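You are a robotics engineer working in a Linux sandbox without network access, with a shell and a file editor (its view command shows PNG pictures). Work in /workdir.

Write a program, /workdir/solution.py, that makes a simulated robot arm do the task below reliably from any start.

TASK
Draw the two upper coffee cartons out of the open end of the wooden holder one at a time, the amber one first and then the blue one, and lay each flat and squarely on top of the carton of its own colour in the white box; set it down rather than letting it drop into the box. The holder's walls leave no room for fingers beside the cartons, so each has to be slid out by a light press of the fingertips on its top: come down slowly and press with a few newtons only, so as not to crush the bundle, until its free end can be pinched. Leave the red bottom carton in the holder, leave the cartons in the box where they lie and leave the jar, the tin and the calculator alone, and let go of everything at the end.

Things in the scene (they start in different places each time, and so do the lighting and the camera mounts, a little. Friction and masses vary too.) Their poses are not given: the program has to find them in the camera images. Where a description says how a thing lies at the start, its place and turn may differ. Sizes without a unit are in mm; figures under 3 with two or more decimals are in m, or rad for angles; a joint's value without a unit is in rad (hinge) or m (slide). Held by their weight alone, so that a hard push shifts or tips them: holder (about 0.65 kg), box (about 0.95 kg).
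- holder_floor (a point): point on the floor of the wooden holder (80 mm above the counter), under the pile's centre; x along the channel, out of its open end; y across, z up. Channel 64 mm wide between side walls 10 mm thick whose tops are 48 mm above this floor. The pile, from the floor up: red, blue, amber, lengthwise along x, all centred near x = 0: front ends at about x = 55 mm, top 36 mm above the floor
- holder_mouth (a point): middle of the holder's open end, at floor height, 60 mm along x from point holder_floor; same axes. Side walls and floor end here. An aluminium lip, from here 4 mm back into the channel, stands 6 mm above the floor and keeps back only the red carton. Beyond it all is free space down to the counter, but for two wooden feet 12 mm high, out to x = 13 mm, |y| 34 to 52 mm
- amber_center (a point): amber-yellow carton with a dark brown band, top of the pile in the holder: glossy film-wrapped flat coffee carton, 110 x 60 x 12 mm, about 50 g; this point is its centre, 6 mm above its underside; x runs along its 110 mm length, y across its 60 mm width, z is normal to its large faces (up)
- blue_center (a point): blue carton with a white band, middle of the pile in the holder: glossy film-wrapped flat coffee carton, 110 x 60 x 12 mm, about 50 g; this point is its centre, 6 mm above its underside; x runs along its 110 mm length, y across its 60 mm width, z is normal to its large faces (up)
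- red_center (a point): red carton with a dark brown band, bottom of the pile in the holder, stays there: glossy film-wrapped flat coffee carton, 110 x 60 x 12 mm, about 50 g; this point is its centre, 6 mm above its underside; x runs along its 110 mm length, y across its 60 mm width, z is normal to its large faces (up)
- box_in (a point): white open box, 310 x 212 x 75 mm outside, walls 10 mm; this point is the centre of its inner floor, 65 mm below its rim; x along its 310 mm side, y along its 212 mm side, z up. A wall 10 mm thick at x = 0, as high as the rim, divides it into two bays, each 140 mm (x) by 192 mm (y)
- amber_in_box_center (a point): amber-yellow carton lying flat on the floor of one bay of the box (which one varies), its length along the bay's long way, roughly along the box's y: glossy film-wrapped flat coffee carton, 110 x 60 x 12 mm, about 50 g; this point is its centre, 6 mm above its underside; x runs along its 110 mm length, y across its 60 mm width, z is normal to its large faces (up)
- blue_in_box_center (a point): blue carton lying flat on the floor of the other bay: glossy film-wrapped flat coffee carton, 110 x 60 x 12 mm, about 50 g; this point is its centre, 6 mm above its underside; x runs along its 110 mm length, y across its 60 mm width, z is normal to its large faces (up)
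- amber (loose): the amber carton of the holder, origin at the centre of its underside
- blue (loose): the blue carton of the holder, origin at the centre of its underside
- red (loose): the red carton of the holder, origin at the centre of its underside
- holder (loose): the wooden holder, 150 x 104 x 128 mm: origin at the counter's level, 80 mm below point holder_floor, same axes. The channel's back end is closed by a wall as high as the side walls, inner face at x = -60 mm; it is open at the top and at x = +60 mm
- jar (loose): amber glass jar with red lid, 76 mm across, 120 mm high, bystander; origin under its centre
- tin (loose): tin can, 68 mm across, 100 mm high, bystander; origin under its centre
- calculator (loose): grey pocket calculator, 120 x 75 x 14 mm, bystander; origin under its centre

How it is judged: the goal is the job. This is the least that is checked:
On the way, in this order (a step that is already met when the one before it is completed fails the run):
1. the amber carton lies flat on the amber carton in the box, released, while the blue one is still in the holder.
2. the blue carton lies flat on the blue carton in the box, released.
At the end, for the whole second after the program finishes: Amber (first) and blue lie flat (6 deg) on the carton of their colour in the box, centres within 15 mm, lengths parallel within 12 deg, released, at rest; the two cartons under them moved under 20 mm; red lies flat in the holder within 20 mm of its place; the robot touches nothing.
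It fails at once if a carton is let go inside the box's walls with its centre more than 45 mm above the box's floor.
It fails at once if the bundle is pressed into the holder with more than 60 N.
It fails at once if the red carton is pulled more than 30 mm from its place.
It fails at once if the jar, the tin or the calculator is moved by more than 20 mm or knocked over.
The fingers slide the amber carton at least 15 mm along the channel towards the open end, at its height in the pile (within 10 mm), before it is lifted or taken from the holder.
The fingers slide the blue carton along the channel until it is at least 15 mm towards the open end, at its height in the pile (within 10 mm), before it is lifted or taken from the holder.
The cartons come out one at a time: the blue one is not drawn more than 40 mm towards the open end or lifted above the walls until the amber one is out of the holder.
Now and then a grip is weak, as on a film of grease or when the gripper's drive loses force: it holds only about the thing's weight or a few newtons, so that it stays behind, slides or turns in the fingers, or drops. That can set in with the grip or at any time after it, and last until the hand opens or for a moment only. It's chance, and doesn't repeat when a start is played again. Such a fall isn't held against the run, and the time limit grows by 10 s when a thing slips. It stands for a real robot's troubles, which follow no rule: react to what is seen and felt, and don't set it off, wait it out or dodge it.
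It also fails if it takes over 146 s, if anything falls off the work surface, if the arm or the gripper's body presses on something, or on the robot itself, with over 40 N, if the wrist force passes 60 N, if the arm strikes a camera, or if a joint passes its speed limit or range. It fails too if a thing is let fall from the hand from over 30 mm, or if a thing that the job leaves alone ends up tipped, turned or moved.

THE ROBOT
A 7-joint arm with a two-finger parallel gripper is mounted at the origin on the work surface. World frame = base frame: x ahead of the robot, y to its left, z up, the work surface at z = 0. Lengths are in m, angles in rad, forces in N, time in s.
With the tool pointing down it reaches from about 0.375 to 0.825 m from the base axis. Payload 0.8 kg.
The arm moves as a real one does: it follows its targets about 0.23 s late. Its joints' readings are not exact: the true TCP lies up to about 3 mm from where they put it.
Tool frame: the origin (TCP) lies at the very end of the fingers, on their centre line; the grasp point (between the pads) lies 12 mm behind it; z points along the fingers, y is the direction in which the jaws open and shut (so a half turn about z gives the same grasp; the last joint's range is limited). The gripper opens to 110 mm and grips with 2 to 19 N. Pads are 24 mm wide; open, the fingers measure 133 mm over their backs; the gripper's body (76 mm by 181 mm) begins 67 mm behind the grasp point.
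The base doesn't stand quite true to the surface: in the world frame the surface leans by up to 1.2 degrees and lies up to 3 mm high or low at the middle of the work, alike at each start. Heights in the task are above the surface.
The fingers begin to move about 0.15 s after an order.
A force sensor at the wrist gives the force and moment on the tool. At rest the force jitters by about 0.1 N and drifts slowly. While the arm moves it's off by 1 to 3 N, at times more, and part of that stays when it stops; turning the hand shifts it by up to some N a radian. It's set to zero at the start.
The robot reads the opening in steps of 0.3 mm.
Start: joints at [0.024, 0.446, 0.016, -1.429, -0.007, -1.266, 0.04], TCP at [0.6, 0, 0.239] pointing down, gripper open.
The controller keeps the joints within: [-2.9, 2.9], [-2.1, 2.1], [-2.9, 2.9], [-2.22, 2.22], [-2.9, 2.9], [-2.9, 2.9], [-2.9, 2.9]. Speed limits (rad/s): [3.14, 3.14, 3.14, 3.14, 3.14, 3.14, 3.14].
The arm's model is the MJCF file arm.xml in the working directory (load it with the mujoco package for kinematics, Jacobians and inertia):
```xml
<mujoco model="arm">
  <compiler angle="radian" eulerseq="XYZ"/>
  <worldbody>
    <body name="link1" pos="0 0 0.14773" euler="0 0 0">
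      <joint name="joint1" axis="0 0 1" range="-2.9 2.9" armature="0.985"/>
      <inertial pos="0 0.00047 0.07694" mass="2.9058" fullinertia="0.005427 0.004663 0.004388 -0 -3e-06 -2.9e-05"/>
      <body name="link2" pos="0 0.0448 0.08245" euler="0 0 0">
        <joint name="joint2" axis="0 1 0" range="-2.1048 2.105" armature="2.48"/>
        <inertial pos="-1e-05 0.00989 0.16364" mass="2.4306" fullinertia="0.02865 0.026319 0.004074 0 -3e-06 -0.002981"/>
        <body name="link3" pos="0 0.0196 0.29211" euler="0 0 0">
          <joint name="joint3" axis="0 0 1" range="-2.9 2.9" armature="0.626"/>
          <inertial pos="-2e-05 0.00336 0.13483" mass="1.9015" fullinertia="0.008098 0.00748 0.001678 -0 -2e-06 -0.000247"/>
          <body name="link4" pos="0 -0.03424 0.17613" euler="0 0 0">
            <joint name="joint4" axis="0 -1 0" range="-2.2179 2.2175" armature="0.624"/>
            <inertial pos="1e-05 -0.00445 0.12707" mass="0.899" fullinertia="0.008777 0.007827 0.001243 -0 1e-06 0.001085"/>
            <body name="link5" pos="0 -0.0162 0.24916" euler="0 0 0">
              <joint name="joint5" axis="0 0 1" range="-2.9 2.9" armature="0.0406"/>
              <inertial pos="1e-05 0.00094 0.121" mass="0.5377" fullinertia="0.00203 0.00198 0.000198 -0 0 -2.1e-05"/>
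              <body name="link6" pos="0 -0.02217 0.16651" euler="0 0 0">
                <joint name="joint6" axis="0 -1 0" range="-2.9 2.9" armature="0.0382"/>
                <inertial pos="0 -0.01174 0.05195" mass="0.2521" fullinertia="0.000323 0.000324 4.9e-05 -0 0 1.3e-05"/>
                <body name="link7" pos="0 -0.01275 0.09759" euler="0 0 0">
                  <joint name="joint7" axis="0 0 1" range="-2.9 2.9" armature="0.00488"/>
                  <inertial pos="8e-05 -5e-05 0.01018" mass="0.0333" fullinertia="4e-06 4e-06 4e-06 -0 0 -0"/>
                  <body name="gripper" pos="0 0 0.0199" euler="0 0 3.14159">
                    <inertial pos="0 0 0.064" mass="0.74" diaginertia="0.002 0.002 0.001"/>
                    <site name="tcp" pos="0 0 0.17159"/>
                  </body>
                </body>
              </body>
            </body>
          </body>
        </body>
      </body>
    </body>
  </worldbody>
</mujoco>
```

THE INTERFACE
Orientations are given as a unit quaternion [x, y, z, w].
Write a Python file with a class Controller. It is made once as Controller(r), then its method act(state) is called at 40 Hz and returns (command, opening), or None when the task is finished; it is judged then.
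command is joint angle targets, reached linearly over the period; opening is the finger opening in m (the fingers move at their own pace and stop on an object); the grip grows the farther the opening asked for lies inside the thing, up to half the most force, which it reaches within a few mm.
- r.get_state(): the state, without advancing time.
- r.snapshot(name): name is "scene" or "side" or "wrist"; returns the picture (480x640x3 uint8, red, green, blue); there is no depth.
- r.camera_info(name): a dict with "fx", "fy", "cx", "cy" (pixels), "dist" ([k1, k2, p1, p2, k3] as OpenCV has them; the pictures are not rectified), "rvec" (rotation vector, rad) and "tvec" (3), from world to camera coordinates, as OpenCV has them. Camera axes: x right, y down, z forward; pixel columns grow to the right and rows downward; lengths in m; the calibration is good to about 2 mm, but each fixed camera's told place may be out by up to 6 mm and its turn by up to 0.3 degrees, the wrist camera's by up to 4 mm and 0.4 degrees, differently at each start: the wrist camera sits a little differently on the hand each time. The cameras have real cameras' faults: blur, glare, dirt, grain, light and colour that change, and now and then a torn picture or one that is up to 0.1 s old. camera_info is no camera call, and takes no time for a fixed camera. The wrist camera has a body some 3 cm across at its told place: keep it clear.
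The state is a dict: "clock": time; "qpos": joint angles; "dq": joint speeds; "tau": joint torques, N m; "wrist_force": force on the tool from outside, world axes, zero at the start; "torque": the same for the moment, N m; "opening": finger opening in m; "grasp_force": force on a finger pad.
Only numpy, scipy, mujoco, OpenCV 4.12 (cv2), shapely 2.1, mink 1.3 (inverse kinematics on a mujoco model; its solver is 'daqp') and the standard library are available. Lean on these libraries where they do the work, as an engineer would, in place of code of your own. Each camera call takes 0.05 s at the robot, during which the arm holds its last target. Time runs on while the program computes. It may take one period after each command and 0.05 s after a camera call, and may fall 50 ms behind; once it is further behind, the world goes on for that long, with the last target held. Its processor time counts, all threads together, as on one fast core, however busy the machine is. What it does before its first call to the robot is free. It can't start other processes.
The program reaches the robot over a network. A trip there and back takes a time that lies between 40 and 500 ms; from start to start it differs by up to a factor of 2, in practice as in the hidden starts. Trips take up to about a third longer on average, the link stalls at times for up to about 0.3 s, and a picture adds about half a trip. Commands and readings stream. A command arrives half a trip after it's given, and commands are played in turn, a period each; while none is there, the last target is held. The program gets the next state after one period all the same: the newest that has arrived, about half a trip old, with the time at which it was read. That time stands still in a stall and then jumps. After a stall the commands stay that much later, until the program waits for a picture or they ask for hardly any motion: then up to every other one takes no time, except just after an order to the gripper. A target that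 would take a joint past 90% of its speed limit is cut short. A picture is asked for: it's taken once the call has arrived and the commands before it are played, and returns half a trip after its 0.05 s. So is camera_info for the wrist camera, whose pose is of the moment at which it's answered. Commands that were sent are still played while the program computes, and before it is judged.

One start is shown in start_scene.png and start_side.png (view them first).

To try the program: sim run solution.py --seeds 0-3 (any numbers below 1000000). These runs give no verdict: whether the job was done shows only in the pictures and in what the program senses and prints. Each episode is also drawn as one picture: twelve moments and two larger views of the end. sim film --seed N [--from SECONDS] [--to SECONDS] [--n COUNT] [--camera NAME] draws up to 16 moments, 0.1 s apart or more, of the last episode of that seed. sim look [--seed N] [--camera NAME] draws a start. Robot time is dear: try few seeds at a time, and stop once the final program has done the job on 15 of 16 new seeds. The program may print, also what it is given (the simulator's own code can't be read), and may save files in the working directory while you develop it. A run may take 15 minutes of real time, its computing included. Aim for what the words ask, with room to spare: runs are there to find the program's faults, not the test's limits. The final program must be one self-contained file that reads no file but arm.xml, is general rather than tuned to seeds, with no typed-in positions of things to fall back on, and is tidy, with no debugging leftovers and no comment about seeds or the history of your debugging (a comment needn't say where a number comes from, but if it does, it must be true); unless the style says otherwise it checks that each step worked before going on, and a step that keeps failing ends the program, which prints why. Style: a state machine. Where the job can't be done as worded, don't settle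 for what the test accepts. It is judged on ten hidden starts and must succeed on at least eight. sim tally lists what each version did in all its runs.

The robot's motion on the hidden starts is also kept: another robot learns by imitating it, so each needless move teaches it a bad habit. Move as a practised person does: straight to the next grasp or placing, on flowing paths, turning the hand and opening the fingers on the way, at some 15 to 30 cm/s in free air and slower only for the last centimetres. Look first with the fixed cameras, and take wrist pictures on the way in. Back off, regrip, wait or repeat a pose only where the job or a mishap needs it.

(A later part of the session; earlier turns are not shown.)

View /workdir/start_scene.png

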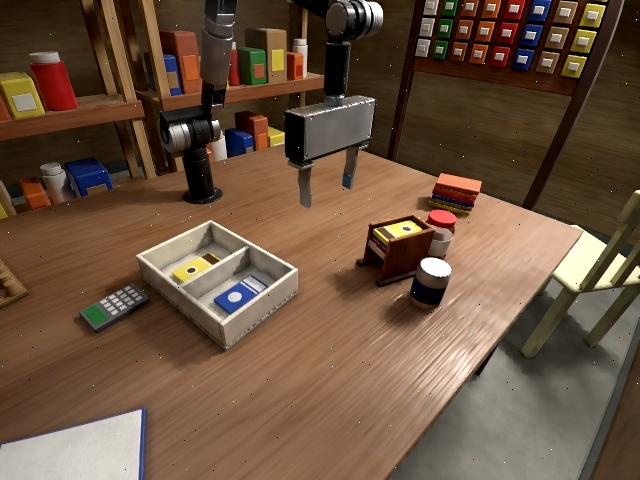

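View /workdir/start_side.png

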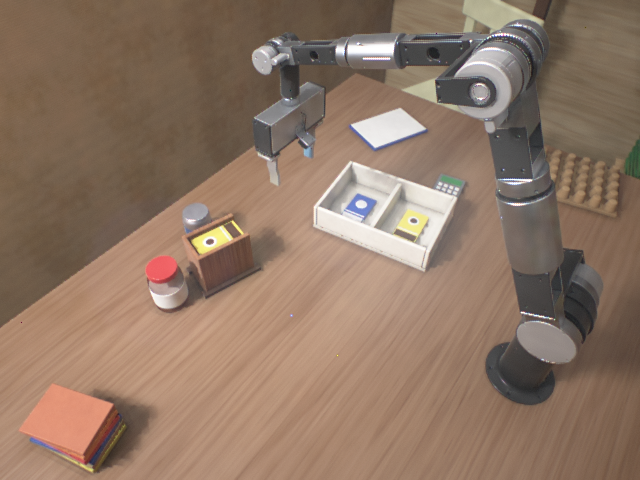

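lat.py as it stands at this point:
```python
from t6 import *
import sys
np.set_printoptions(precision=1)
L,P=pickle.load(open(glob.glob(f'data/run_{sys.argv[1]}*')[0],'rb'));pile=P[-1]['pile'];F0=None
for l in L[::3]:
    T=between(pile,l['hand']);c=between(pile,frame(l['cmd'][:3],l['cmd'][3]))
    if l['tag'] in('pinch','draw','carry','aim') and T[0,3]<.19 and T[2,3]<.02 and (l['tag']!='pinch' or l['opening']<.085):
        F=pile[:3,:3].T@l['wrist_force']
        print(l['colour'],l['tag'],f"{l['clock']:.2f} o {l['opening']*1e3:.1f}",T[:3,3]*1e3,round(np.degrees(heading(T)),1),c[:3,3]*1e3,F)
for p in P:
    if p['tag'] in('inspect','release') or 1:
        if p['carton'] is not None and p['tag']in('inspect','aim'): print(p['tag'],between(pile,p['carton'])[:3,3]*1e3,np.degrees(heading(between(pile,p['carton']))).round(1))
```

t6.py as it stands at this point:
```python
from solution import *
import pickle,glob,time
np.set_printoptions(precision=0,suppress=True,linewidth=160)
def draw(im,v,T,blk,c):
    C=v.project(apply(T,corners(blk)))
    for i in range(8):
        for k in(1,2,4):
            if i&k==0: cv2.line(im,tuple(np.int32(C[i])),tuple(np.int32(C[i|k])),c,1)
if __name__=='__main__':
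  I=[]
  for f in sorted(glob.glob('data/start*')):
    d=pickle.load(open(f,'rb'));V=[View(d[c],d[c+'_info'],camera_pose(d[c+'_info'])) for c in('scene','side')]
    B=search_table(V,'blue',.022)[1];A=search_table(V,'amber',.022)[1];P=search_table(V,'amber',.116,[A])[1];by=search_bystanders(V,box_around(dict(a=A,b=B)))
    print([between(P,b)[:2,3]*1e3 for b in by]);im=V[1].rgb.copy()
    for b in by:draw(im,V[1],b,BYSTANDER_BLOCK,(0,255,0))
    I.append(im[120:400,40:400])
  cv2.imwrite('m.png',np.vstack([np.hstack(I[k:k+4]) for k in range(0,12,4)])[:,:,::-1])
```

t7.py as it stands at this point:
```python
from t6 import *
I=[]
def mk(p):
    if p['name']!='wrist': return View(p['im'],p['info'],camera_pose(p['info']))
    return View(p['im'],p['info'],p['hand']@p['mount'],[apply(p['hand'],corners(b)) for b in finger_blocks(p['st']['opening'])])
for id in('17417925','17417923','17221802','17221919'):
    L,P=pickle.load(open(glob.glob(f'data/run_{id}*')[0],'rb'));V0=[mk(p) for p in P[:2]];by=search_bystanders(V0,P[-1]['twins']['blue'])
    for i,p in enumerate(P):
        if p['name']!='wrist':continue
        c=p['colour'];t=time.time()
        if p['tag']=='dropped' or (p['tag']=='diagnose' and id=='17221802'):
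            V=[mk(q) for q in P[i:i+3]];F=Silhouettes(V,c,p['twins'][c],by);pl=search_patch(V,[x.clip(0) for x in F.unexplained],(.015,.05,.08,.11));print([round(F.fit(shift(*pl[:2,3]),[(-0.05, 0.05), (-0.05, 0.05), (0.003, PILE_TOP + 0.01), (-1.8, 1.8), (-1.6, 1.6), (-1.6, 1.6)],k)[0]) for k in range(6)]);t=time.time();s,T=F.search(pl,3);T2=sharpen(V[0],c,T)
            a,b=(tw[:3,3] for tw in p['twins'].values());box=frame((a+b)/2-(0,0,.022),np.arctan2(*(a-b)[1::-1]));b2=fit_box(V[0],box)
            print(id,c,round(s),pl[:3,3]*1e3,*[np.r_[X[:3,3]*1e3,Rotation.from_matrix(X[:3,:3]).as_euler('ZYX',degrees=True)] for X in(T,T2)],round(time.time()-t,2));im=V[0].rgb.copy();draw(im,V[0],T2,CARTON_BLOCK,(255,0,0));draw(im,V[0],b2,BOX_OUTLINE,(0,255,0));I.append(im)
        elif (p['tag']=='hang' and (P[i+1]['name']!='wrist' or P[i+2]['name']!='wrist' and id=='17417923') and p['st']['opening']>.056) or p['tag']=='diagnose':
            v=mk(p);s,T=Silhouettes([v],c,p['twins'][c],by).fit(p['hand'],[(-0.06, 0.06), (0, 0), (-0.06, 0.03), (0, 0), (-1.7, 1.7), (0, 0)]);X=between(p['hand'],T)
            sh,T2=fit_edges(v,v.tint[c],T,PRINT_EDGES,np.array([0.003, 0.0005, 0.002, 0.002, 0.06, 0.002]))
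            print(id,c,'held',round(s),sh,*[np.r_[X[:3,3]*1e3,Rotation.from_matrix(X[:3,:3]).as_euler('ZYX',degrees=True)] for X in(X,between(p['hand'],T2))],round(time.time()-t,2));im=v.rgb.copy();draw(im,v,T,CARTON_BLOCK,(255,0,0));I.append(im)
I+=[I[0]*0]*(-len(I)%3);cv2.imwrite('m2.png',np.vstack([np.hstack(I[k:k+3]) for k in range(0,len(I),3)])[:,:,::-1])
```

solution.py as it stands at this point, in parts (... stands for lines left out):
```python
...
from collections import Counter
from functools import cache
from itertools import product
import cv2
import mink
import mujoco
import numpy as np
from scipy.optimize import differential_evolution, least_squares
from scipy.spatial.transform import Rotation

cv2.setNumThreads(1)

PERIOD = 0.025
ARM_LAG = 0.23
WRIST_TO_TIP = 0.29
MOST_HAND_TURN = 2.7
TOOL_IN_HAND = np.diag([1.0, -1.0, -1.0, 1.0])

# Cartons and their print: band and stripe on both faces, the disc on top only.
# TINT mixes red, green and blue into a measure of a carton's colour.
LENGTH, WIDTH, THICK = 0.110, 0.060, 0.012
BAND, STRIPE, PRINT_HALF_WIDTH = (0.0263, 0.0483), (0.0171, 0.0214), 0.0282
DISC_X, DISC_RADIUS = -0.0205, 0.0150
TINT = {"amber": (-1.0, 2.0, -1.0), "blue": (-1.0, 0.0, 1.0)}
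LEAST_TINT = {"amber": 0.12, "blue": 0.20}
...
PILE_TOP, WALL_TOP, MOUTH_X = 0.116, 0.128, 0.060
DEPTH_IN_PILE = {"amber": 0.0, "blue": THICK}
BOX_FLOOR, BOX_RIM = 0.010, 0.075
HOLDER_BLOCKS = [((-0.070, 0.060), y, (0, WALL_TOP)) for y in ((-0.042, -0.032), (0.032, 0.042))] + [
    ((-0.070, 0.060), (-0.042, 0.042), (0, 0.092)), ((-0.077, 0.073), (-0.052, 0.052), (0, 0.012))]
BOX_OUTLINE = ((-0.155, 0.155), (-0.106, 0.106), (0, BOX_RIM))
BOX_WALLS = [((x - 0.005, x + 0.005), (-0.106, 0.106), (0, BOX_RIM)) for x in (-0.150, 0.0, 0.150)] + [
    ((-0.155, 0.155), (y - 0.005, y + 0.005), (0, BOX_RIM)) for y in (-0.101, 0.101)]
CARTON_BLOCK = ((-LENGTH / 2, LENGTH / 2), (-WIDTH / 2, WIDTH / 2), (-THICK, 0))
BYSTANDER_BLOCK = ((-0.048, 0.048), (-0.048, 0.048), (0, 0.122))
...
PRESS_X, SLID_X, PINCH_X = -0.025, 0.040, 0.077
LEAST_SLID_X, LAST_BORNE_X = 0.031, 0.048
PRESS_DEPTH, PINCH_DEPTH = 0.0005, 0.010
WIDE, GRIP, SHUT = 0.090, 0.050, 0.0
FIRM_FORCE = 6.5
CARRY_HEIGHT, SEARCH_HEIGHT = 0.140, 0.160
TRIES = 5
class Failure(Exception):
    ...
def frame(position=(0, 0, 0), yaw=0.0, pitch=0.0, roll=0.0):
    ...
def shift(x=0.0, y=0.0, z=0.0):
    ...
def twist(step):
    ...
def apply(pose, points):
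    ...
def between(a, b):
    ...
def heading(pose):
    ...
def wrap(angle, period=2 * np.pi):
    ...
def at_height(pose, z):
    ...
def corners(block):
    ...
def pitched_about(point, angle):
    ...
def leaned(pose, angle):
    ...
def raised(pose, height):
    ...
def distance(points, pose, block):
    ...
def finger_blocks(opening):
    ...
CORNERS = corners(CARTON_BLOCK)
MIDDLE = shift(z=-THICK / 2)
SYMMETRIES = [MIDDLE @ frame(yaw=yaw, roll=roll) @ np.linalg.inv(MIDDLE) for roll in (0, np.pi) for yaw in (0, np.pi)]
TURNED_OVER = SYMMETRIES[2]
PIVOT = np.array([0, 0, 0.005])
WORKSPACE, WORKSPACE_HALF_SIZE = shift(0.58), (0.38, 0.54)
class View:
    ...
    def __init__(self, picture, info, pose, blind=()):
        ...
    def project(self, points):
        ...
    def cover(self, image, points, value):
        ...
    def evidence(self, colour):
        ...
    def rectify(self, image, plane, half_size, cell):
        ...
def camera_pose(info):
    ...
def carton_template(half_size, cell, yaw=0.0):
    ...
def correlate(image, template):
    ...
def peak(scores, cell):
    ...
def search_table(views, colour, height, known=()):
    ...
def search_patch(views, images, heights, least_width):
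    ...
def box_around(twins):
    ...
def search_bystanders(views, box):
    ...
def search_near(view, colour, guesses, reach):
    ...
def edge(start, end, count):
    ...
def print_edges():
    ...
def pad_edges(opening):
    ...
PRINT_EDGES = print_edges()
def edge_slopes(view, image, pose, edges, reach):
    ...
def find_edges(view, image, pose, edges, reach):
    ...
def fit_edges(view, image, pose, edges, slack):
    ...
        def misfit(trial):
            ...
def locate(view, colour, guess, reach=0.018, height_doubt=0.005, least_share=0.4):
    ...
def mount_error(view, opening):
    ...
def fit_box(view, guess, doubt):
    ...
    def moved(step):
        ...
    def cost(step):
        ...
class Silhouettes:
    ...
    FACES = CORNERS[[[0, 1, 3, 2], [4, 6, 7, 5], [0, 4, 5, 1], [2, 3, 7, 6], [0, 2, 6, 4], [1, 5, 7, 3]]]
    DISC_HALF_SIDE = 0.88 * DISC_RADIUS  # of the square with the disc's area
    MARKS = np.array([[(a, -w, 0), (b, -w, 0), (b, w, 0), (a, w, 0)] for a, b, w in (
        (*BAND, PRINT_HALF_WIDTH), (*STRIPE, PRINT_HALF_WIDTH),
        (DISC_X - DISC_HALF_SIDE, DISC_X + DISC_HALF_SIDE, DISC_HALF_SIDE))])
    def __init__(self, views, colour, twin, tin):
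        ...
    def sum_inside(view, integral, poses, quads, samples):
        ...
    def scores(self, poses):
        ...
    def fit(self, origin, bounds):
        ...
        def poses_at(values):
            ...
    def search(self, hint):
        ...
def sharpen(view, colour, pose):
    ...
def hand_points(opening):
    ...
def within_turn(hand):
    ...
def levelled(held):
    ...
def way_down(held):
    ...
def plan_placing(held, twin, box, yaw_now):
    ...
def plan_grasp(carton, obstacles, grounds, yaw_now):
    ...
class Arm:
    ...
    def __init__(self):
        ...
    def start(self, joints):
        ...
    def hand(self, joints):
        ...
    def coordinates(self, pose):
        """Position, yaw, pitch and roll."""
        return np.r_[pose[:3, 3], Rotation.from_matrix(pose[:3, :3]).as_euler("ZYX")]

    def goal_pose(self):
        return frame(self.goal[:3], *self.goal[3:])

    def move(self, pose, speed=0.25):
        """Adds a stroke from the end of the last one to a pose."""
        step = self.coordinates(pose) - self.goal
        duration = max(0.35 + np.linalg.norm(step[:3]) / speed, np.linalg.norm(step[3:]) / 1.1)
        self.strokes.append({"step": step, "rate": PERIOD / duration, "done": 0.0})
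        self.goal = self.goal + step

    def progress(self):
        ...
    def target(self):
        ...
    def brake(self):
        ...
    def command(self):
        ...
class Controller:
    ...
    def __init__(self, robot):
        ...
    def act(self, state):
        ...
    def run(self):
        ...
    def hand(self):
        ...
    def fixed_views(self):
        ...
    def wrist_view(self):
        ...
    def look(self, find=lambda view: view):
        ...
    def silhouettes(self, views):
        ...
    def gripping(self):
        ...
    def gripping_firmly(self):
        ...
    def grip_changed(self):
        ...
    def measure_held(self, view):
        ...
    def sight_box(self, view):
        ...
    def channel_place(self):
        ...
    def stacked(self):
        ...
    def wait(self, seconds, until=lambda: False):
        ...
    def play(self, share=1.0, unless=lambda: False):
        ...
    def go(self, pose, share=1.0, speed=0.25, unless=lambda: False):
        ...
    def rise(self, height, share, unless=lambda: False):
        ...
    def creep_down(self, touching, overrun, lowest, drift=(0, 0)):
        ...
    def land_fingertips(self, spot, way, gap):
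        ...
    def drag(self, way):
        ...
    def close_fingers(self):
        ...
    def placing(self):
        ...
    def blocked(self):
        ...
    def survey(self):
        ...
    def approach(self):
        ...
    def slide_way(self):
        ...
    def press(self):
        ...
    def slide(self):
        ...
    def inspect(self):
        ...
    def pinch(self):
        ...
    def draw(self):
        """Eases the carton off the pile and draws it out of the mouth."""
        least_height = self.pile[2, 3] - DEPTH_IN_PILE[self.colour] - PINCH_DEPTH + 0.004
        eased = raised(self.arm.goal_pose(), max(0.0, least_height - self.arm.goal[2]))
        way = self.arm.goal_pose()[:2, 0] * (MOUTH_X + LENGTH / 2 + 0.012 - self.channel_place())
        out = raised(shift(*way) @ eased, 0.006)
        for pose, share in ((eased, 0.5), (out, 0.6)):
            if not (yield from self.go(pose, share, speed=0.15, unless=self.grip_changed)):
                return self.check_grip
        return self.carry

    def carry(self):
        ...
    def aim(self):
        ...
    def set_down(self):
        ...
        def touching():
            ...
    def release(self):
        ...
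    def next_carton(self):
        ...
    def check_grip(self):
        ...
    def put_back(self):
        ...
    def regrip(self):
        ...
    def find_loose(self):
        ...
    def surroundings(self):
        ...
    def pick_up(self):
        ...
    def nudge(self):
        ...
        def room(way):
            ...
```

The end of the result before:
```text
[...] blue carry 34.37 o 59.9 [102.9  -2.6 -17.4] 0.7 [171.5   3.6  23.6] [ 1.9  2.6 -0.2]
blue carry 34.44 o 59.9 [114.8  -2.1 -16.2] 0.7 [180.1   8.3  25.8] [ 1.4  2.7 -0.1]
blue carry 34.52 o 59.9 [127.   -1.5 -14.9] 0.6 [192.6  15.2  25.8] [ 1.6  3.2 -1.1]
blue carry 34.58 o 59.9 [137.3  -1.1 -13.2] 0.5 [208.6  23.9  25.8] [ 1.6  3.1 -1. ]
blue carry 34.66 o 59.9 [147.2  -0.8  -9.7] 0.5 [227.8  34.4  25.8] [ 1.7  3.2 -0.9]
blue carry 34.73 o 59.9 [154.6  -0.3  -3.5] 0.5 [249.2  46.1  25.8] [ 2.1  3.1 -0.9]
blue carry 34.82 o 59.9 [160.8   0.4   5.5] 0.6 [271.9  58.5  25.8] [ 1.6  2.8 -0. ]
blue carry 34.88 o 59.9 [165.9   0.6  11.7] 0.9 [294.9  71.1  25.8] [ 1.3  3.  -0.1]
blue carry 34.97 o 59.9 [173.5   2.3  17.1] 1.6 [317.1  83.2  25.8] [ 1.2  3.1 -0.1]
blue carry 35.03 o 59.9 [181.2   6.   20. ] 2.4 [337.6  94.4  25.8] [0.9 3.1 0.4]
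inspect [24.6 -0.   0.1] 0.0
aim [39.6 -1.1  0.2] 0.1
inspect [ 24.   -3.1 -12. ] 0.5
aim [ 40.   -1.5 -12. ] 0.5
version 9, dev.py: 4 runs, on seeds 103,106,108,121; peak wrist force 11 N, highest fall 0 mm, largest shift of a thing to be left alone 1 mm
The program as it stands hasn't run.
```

```bash
cd /workdir && cp solution.py sol_v9.py && python - <<'E'
s=open('solution.py').read()
def r(a,b):
    global s
    assert s.count(a)==1,a
    s=s.replace(a,b)
r('''WRIST_TO_TIP = 0.29
''','''ELBOW_PLAY = 0.007
WRIST_TO_TIP = 0.29
''')
r('''    def move(self, pose, speed=0.25):''','''    def elbow_stretched(self, angle):
        """The commanded pose of the hand if the elbow alone were straightened by an angle."""
        return self.hand(self.commanded.q + (0, 0, 0, angle, 0, 0, 0))

    def move(self, pose, speed=0.25):''')
r('''        """Eases the carton off the pile and draws it out of the mouth."""
        least_height = self.pile[2, 3] - DEPTH_IN_PILE[self.colour] - PINCH_DEPTH + 0.004
        eased = raised(self.arm.goal_pose(), max(0.0, least_height - self.arm.goal[2]))
        way = self.arm.goal_pose()[:2, 0] * (MOUTH_X + LENGTH / 2 + 0.012 - self.channel_place())
        out = raised(shift(*way) @ eased, 0.006)
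''','''        """Eases the carton off the pile and draws it out of the mouth.

        If the arm must stretch for that, the elbow's play is taken up first, or the carton would push a wall.
        """
        start = self.arm.goal_pose()
        lift = max(0.0, self.pile[2, 3] - DEPTH_IN_PILE[self.colour] - PINCH_DEPTH + 0.004 - start[2, 3])
        way = start[:2, 0] * (MOUTH_X + LENGTH / 2 + 0.012 - self.channel_place())
        stretch = np.linalg.norm(start[:2, 3] + way / 2) - np.linalg.norm(start[:2, 3])
        eased = raised(self.arm.elbow_stretched(ELBOW_PLAY * np.clip(stretch / 0.003, 0, 1)), lift)
        out = raised(shift(*way) @ start, lift + 0.006)
''')
open('solution.py','w').write(s)
E
python mkdev.py && sim run dev.py --seeds 103,122,900001 | tee out.txt | cut -c1-420; python endv.py out.txt; for i in $(grep ' id ' out.txt | awk '{print $2}'); do python lat.py $i | grep amber | cut -c1-100 | sed -n '8,26p'; echo; done
```

View /workdir/m.png

```text
seed 103: ran (42.06 s, 1.18 s of it while the program computed)
  peaks (forces smoothed over 0.04 s; joint_speed as a share of its limit): {'wrist_N': 8.48, 'joint_speed': 0.64}
  printed:
    id 21152442_72
    amber stack [-1.6, -0.8, 14.2, -179.9, 0.0, 0.0]
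    blue stack [-1.3, -0.8, 13.7, -179.9, 0.0, -0.0]
    Both cartons are stacked in the box.
    survey@0.0 approach@2.1 press@4.6 slide@8.0 inspect@9.2 (x38.3 y-0.3) pinch@10.8 draw@12.3 carry@13.1 aim@15.1 (swing 1 aside -0 open 72 clear 15.4 yaw -84) set_down@15.9 release@19.2 approach@21.0 press@24.7 slide@26.5 inspect@27.7 (x41.2 y0.6) pinch@29.4 draw@31.0 carry@31.8 aim@34.0 (swing 0 aside 0 open 72 clear 16.9 yaw -90) set_down@34.9 release@37.8
seed 122: ran (47.95 s, 1.27 s of it while the program computed)
  peaks (forces smoothed over 0.04 s; joint_speed as a share of its limit): {'wrist_N': 11.71, 'joint_speed': 0.68}
  printed:
    id 21152421_31
    amber stack [-1.2, -1.8, 16.3, -179.9, 0.0, -0.0]
    blue stack [-1.5, -1.1, 12.9, 179.8, 0.0, -0.0]
    Both cartons are stacked in the box.
    survey@0.0 approach@2.7 press@5.5 slide@9.3 inspect@10.5 (x39.0 y-0.9) pinch@12.4 draw@13.9 check_grip@14.4 regrip@15.4 inspect@15.7 (x38.4 y-1.0) pinch@17.3 draw@18.9 carry@19.7 aim@21.2 (swing -0 aside -0 open 72 clear 18.4 yaw -100) set_down@22.3 release@24.6 approach@26.5 press@29.9 slide@31.9 inspect@33.0 (x40.6 y-0.3) pinch@34.9 draw@36.6 carry@37.4 aim@38.6 (swing 0 aside 0 open 72 clear 20.6 yaw -100) set
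seed 900001: ran (50.93 s, 0.87 s of it while the program computed)
  peaks (forces smoothed over 0.04 s; joint_speed as a share of its limit): {'wrist_N': 9.26, 'joint_speed': 0.67}
  printed:
    id 21152423_7
    amber stack [-0.7, -1.1, 15.5, 179.7, 0.0, -0.0]
    blue stack [-1.0, -1.1, 14.5, 179.9, 0.0, -0.0]
    Both cartons are stacked in the box.
    survey@0.0 approach@3.1 press@5.9 slide@9.9 inspect@11.1 (x40.0 y-0.9) pinch@13.1 draw@14.8 carry@15.6 aim@17.0 (swing 0 aside 0 open 72 clear 17.6 yaw -99) set_down@18.1 release@21.1 approach@23.1 press@26.6 slide@28.6 inspect@29.8 (x41.4 y-0.9) pinch@31.8 draw@33.6 check_grip@34.0 regrip@35.1 inspect@35.5 (x40.7 y-1.2) pinch@37.3 draw@39.0 carry@39.8 aim@41.4 (swing 0 aside -0 open 72 clear 20.5 yaw -93) set_do
seed 103 drawn, picture: /workdir/pics/film_43_103.png
seed 122 drawn, picture: /workdir/pics/film_43_122.png
seed 900001 drawn, picture: /workdir/pics/film_43_900001.png
3 run
103 holder 0.6mm(0.99) box 0.0mm(1.00) jar 0.2mm(1.00) tin 0.2mm(1.00) press max 5.6
122 holder 1.1mm(1.00) box 0.1mm(1.00) jar 0.1mm(1.00) tin 2.7mm(0.56) press max 5.7
900001 holder 0.2mm(0.99) box 0.1mm(1.00) jar 0.1mm(1.00) tin 5.2mm(0.65) press max 5.5
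amber draw 12.67 o 59.9 [76.7  0.3 -9.6] 0.6 [81.3  3.3 -3.1] [ 0.9 -2.   0.4]
amber draw 12.74 o 59.9 [76.7  0.3 -9.6] 0.6 [87.8  3.1 -2.9] [ 0.8 -2.1  0.4]
amber draw 12.82 o 59.9 [76.7  0.3 -9.6] 0.6 [97.3  2.9 -2.5] [ 1.  -2.2  0.5]
amber draw 12.89 o 59.9 [76.8  0.3 -9.6] 0.6 [109.1   2.6  -2.1] [ 0.9 -2.2  0.4]
amber draw 12.97 o 59.9 [76.7  0.4 -9.6] 0.7 [122.2   2.2  -1.6] [ 1.  -2.1  0.4]
amber draw 13.04 o 59.9 [76.8  0.5 -9.6] 0.7 [135.1   1.9  -1.1] [ 0.4 -1.8  0.5]
amber carry 13.12 o 59.9 [78.1  0.5 -9.4] 0.7 [146.8   1.6  -0.3] [ 0.6 -2.  -0.4]
amber carry 13.19 o 59.9 [81.6  0.4 -8.7] 0.7 [155.9   1.3   3.1] [-0.1 -1.9 -0.8]
amber carry 13.27 o 59.9 [87.6  0.2 -7.8] 0.7 [162.1   1.1  10. ] [ 0.4 -2.1 -0.6]
amber carry 13.34 o 59.9 [96.3  0.4 -6.4] 0.7 [165.9   0.5  17.8] [ 0.4 -1.5 -0.6]
amber carry 13.42 o 59.9 [107.    1.1  -4.6] 0.7 [169.2  -1.3  23.5] [ 0.2 -2.  -1.3]
amber carry 13.49 o 59.9 [119.    1.6  -2.6] 0.7 [174.1  -4.6  25.5] [ 0.3 -2.2 -0.8]
amber carry 13.57 o 59.9 [131.2   1.8  -0.4] 0.6 [181.8  -9.9  25.6] [ 1.4 -2.7 -0.9]
amber carry 13.64 o 59.9 [142.2   1.7   2.1] 0.6 [192.4 -17.2  25.6] [ 1.3 -1.7 -0.4]
amber carry 13.72 o 59.9 [151.2   1.3   5.1] 0.6 [206.  -26.6  25.6] [ 1.5 -1.7 -0.7]
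amber carry 13.79 o 59.9 [158.    0.7   8.7] 0.6 [222.4 -37.8  25.6] [ 0.9 -1.4 -2. ]
amber carry 13.87 o 59.9 [163.1  -0.1  13.9] 0.5 [241.2 -50.7  25.6] [ 0.9 -1.6 -1.5]
amber carry 13.94 o 59.9 [167.9  -1.5  19. ] 0.5 [262.  -64.9  25.6] [-0.1 -2.2 -1.8]

amber draw 14.34 o 59.9 [76.8 -0.6 -9.7] 0.2 [77.5 -0.8 -6.3] [ 1.  -0.7  0.3]
amber pinch 18.73 o 82.3 [77.3 -0.8 -9.2] -0.2 [77.  -1.1 -9.9] [ 1.1 -0.9  0. ]
amber pinch 18.82 o 69.9 [77.4 -0.8 -9.4] -0.2 [77.  -1.1 -9.9] [ 1.  -0.8 -0.1]
amber draw 18.90 o 59.9 [77.4 -0.9 -9.6] -0.2 [77.  -1.1 -9.9] [ 1.5 -1.8  0.5]
amber draw 18.98 o 59.9 [77.4 -0.9 -9.6] -0.2 [77.  -1.1 -9.4] [ 1.2 -0.9  0.5]
amber draw 19.04 o 59.9 [77.4 -0.9 -9.6] -0.2 [77.  -1.1 -8.2] [ 1.2 -1.2  0.4]
amber draw 19.12 o 59.9 [77.3 -0.9 -9.6] -0.2 [77.1 -1.1 -6.8] [ 1.2 -1.1  0.6]
amber draw 19.19 o 59.9 [77.4 -0.9 -9.6] -0.2 [78.7 -1.1 -5.9] [ 1.1 -1.   0.7]
amber draw 19.27 o 59.9 [77.4 -0.9 -9.6] -0.2 [83.  -1.1 -5.5] [ 1.2 -1.2  0.7]
amber draw 19.35 o 59.9 [77.4 -0.8 -9.6] -0.2 [90.5 -1.1 -5. ] [ 1.2 -1.2  0.7]
amber draw 19.43 o 59.9 [77.4 -0.8 -9.6] -0.2 [100.9  -1.1  -4.3] [ 1.4 -1.3  0.6]
amber draw 19.50 o 59.9 [77.4 -0.8 -9.6] -0.2 [113.2  -1.1  -3.5] [ 1.3 -1.1  1.5]
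amber draw 19.57 o 59.9 [77.4 -0.8 -9.6] -0.2 [126.4  -1.1  -2.6] [ 1.3 -1.1  2.1]
amber draw 19.65 o 59.9 [77.4 -0.8 -9.7] -0.2 [139.1  -1.2  -1.7] [ 1.4 -0.8  3.2]
amber carry 19.72 o 59.9 [77.4 -0.9 -9.7] -0.2 [150.   -1.2  -0.1] [ 1.4 -0.6  2.9]
amber carry 19.79 o 59.9 [77.4 -1.1 -9.5] -0.2 [158.2  -1.2   4.7] [ 0.7  1.5 -0.3]
amber carry 19.87 o 59.9 [79.3 -1.8 -9. ] -0.0 [163.5  -1.5  12.1] [ 0.4  0.1 -0.9]
amber carry 19.95 o 59.9 [85.2 -1.9 -7.8] 0.0 [167.4  -3.   19.3] [ 0.1  0.6 -0.7]
amber carry 20.02 o 59.9 [94.  -1.8 -6.3] 0.1 [172.   -6.7  23.4] [ 0.7 -0.4 -0.9]

amber draw 15.18 o 59.9 [77.1 -0.3 -9.6] 0.7 [85.2 -0.3 -5.3] [ 1.  -1.9  0.8]
amber draw 15.24 o 59.9 [77.1 -0.3 -9.6] 0.7 [93.8 -0.2 -4.7] [ 0.7 -2.   0.9]
amber draw 15.32 o 59.9 [77.1 -0.3 -9.7] 0.7 [105.   -0.1  -4. ] [ 1.  -2.1  1.9]
amber draw 15.41 o 59.9 [77.1 -0.3 -9.6] 0.7 [117.7   0.1  -3.1] [ 1.1 -2.4  2. ]
amber draw 15.49 o 59.9 [77.1 -0.3 -9.7] 0.7 [130.8   0.3  -2.2] [ 0.9 -2.4  1.8]
amber carry 15.56 o 59.9 [77.1 -0.3 -9.7] 0.7 [142.7   0.4  -1.3] [ 1.2 -2.2  2.4]
amber carry 15.63 o 59.9 [77.1 -0.3 -9.8] 0.7 [152.5   0.5   1.2] [ 0.8 -2.1  3.4]
amber carry 15.70 o 59.9 [77.1 -0.3 -9.8] 0.8 [159.3   0.6   7.4] [ 1.  -1.9  3.5]
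amber carry 15.78 o 59.9 [77.9 -0.8 -9.6] 0.8 [163.9   0.5  15.4] [ 0.2 -1.9  1.3]
amber carry 15.87 o 59.9 [81.6 -0.9 -9.1] 0.8 [168.8  -0.4  22.3] [ 0.1 -0.2 -0.5]
amber carry 15.93 o 59.9 [86.9 -0.8 -8. ] 0.8 [176.8  -2.2  25.6] [ 0.1 -0.2 -0.2]
amber carry 16.02 o 59.9 [96.6 -0.6 -6.4] 0.8 [189.3  -5.   26. ] [ 0.1 -1.2 -0. ]
amber carry 16.08 o 59.9 [106.2  -0.4  -5.2] 0.8 [206.1  -8.7  26. ] [ 0.6 -1.5  0.2]
amber carry 16.16 o 59.9 [118.1  -0.3  -4. ] 0.8 [226.6 -13.3  26. ] [ 0.3 -1.8 -0. ]
amber carry 16.23 o 59.9 [128.8  -0.1  -3. ] 0.8 [249.7 -18.5  26. ] [ 0.7 -1.5 -0.3]
amber carry 16.32 o 59.9 [142.2  -0.2  -1.1] 0.7 [274.1 -24.   26. ] [ 1.3 -0.8 -0.4]
amber carry 16.38 o 59.9 [150.1  -1.6   1.3] 0.6 [298.5 -29.4  26. ] [ 0.5 -0.4 -0.9]
amber carry 16.46 o 59.9 [157.1  -3.1   5.9] 0.6 [321.4 -34.6  26. ] [ 1.2 -2.2 -0.5]
amber carry 16.53 o 59.9 [163.2  -2.7  12.7] 0.5 [341.5 -39.1  26. ] [ 0.8 -1.8 -0.9]
```

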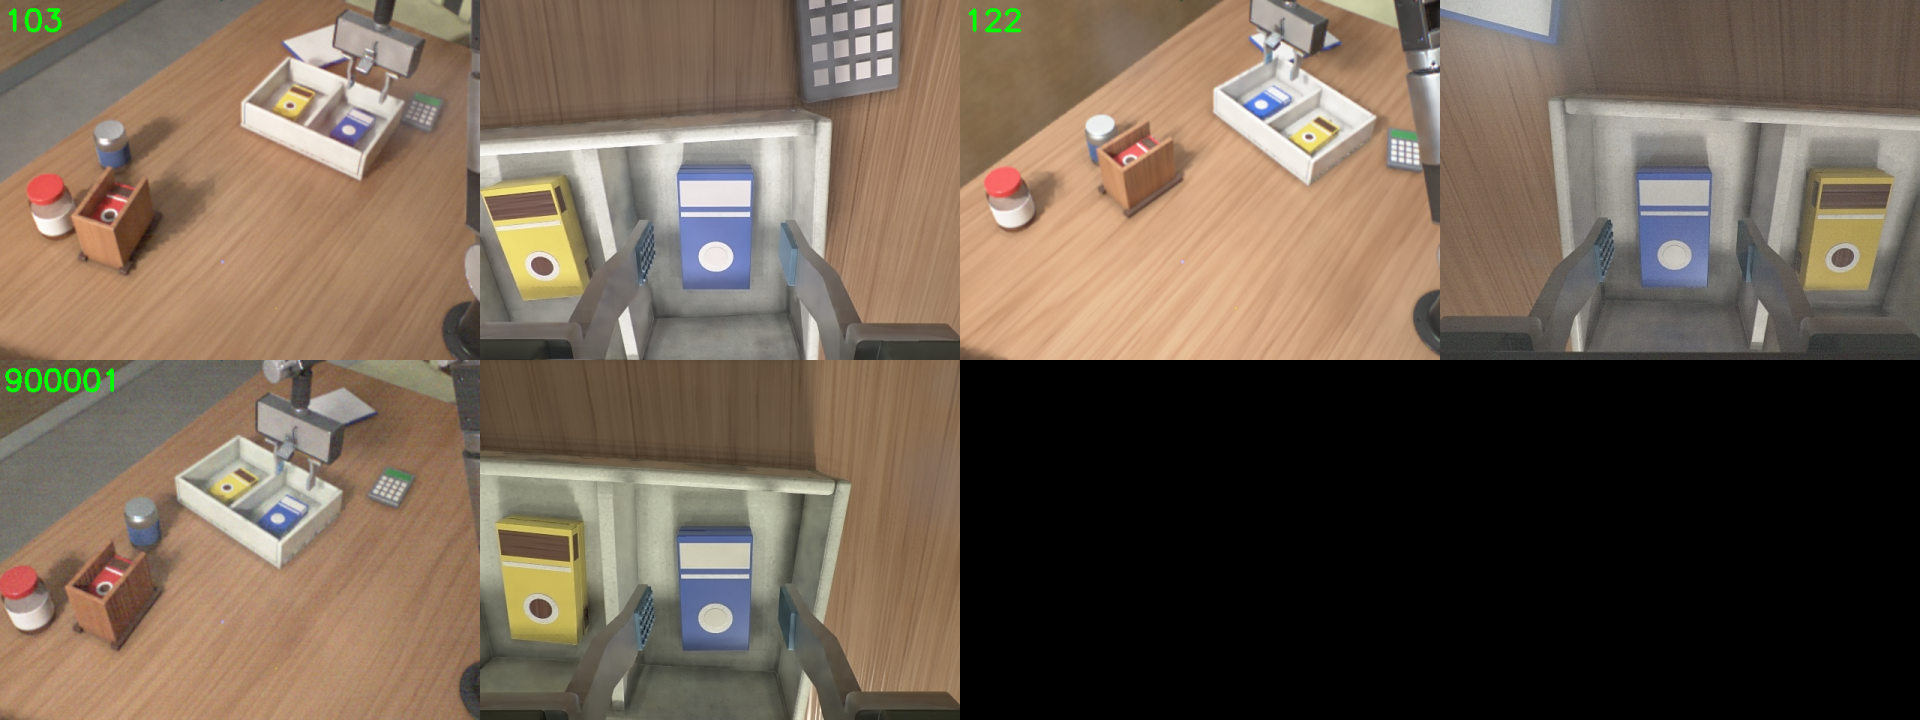

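```bash
cd /workdir && sim tally | tail -2; cat > tin.py <<'E'
from t6 import *
import sys
exec(open('t7.py').read().split('for id in')[0])
for id in sys.argv[1:]:
    L,P=pickle.load(open(glob.glob(f'data/run_{id}*')[0],'rb'));A=[mk(p) for p in P[:2]];p=P[-1];by=search_bystanders(A,box_around(p['twins']))
    print(id,[between(p['pile'],b)[:2,3].round(3).tolist() for b in by])
    for v in A:
        im=v.rgb.copy()
        for b in by:draw(im,v,b,BYSTANDER_BLOCK,(0,255,0))
        I.append(im)
I+=[I[0]*0]*(-len(I)%4);cv2.imwrite('m.png',cv2.resize(np.vstack([np.hstack(I[k:k+4]) for k in range(0,len(I),4)])[:,:,::-1],None,fx=.78,fy=.78,interpolation=cv2.INTER_AREA))
E
python tin.py 21152421_31 21152423_7 21030478_33 21030516_25
```

View /workdir/m.png

```text
version 10, dev.py: 3 runs, on seeds 103,122,900001; peak wrist force 12 N, highest fall 0 mm, largest shift of a thing to be left alone 1 mm
The program as it stands hasn't run.
21152421_31 [[-0.23, 0.101], [0.025, 0.123]]
21152423_7 [[-0.09, 0.126], [0.185, 0.046]]
21030478_33 [[-0.129, 0.106], [0.073, 0.152]]
21030516_25 [[-0.164, 0.168], [-0.036, 0.12]]
```

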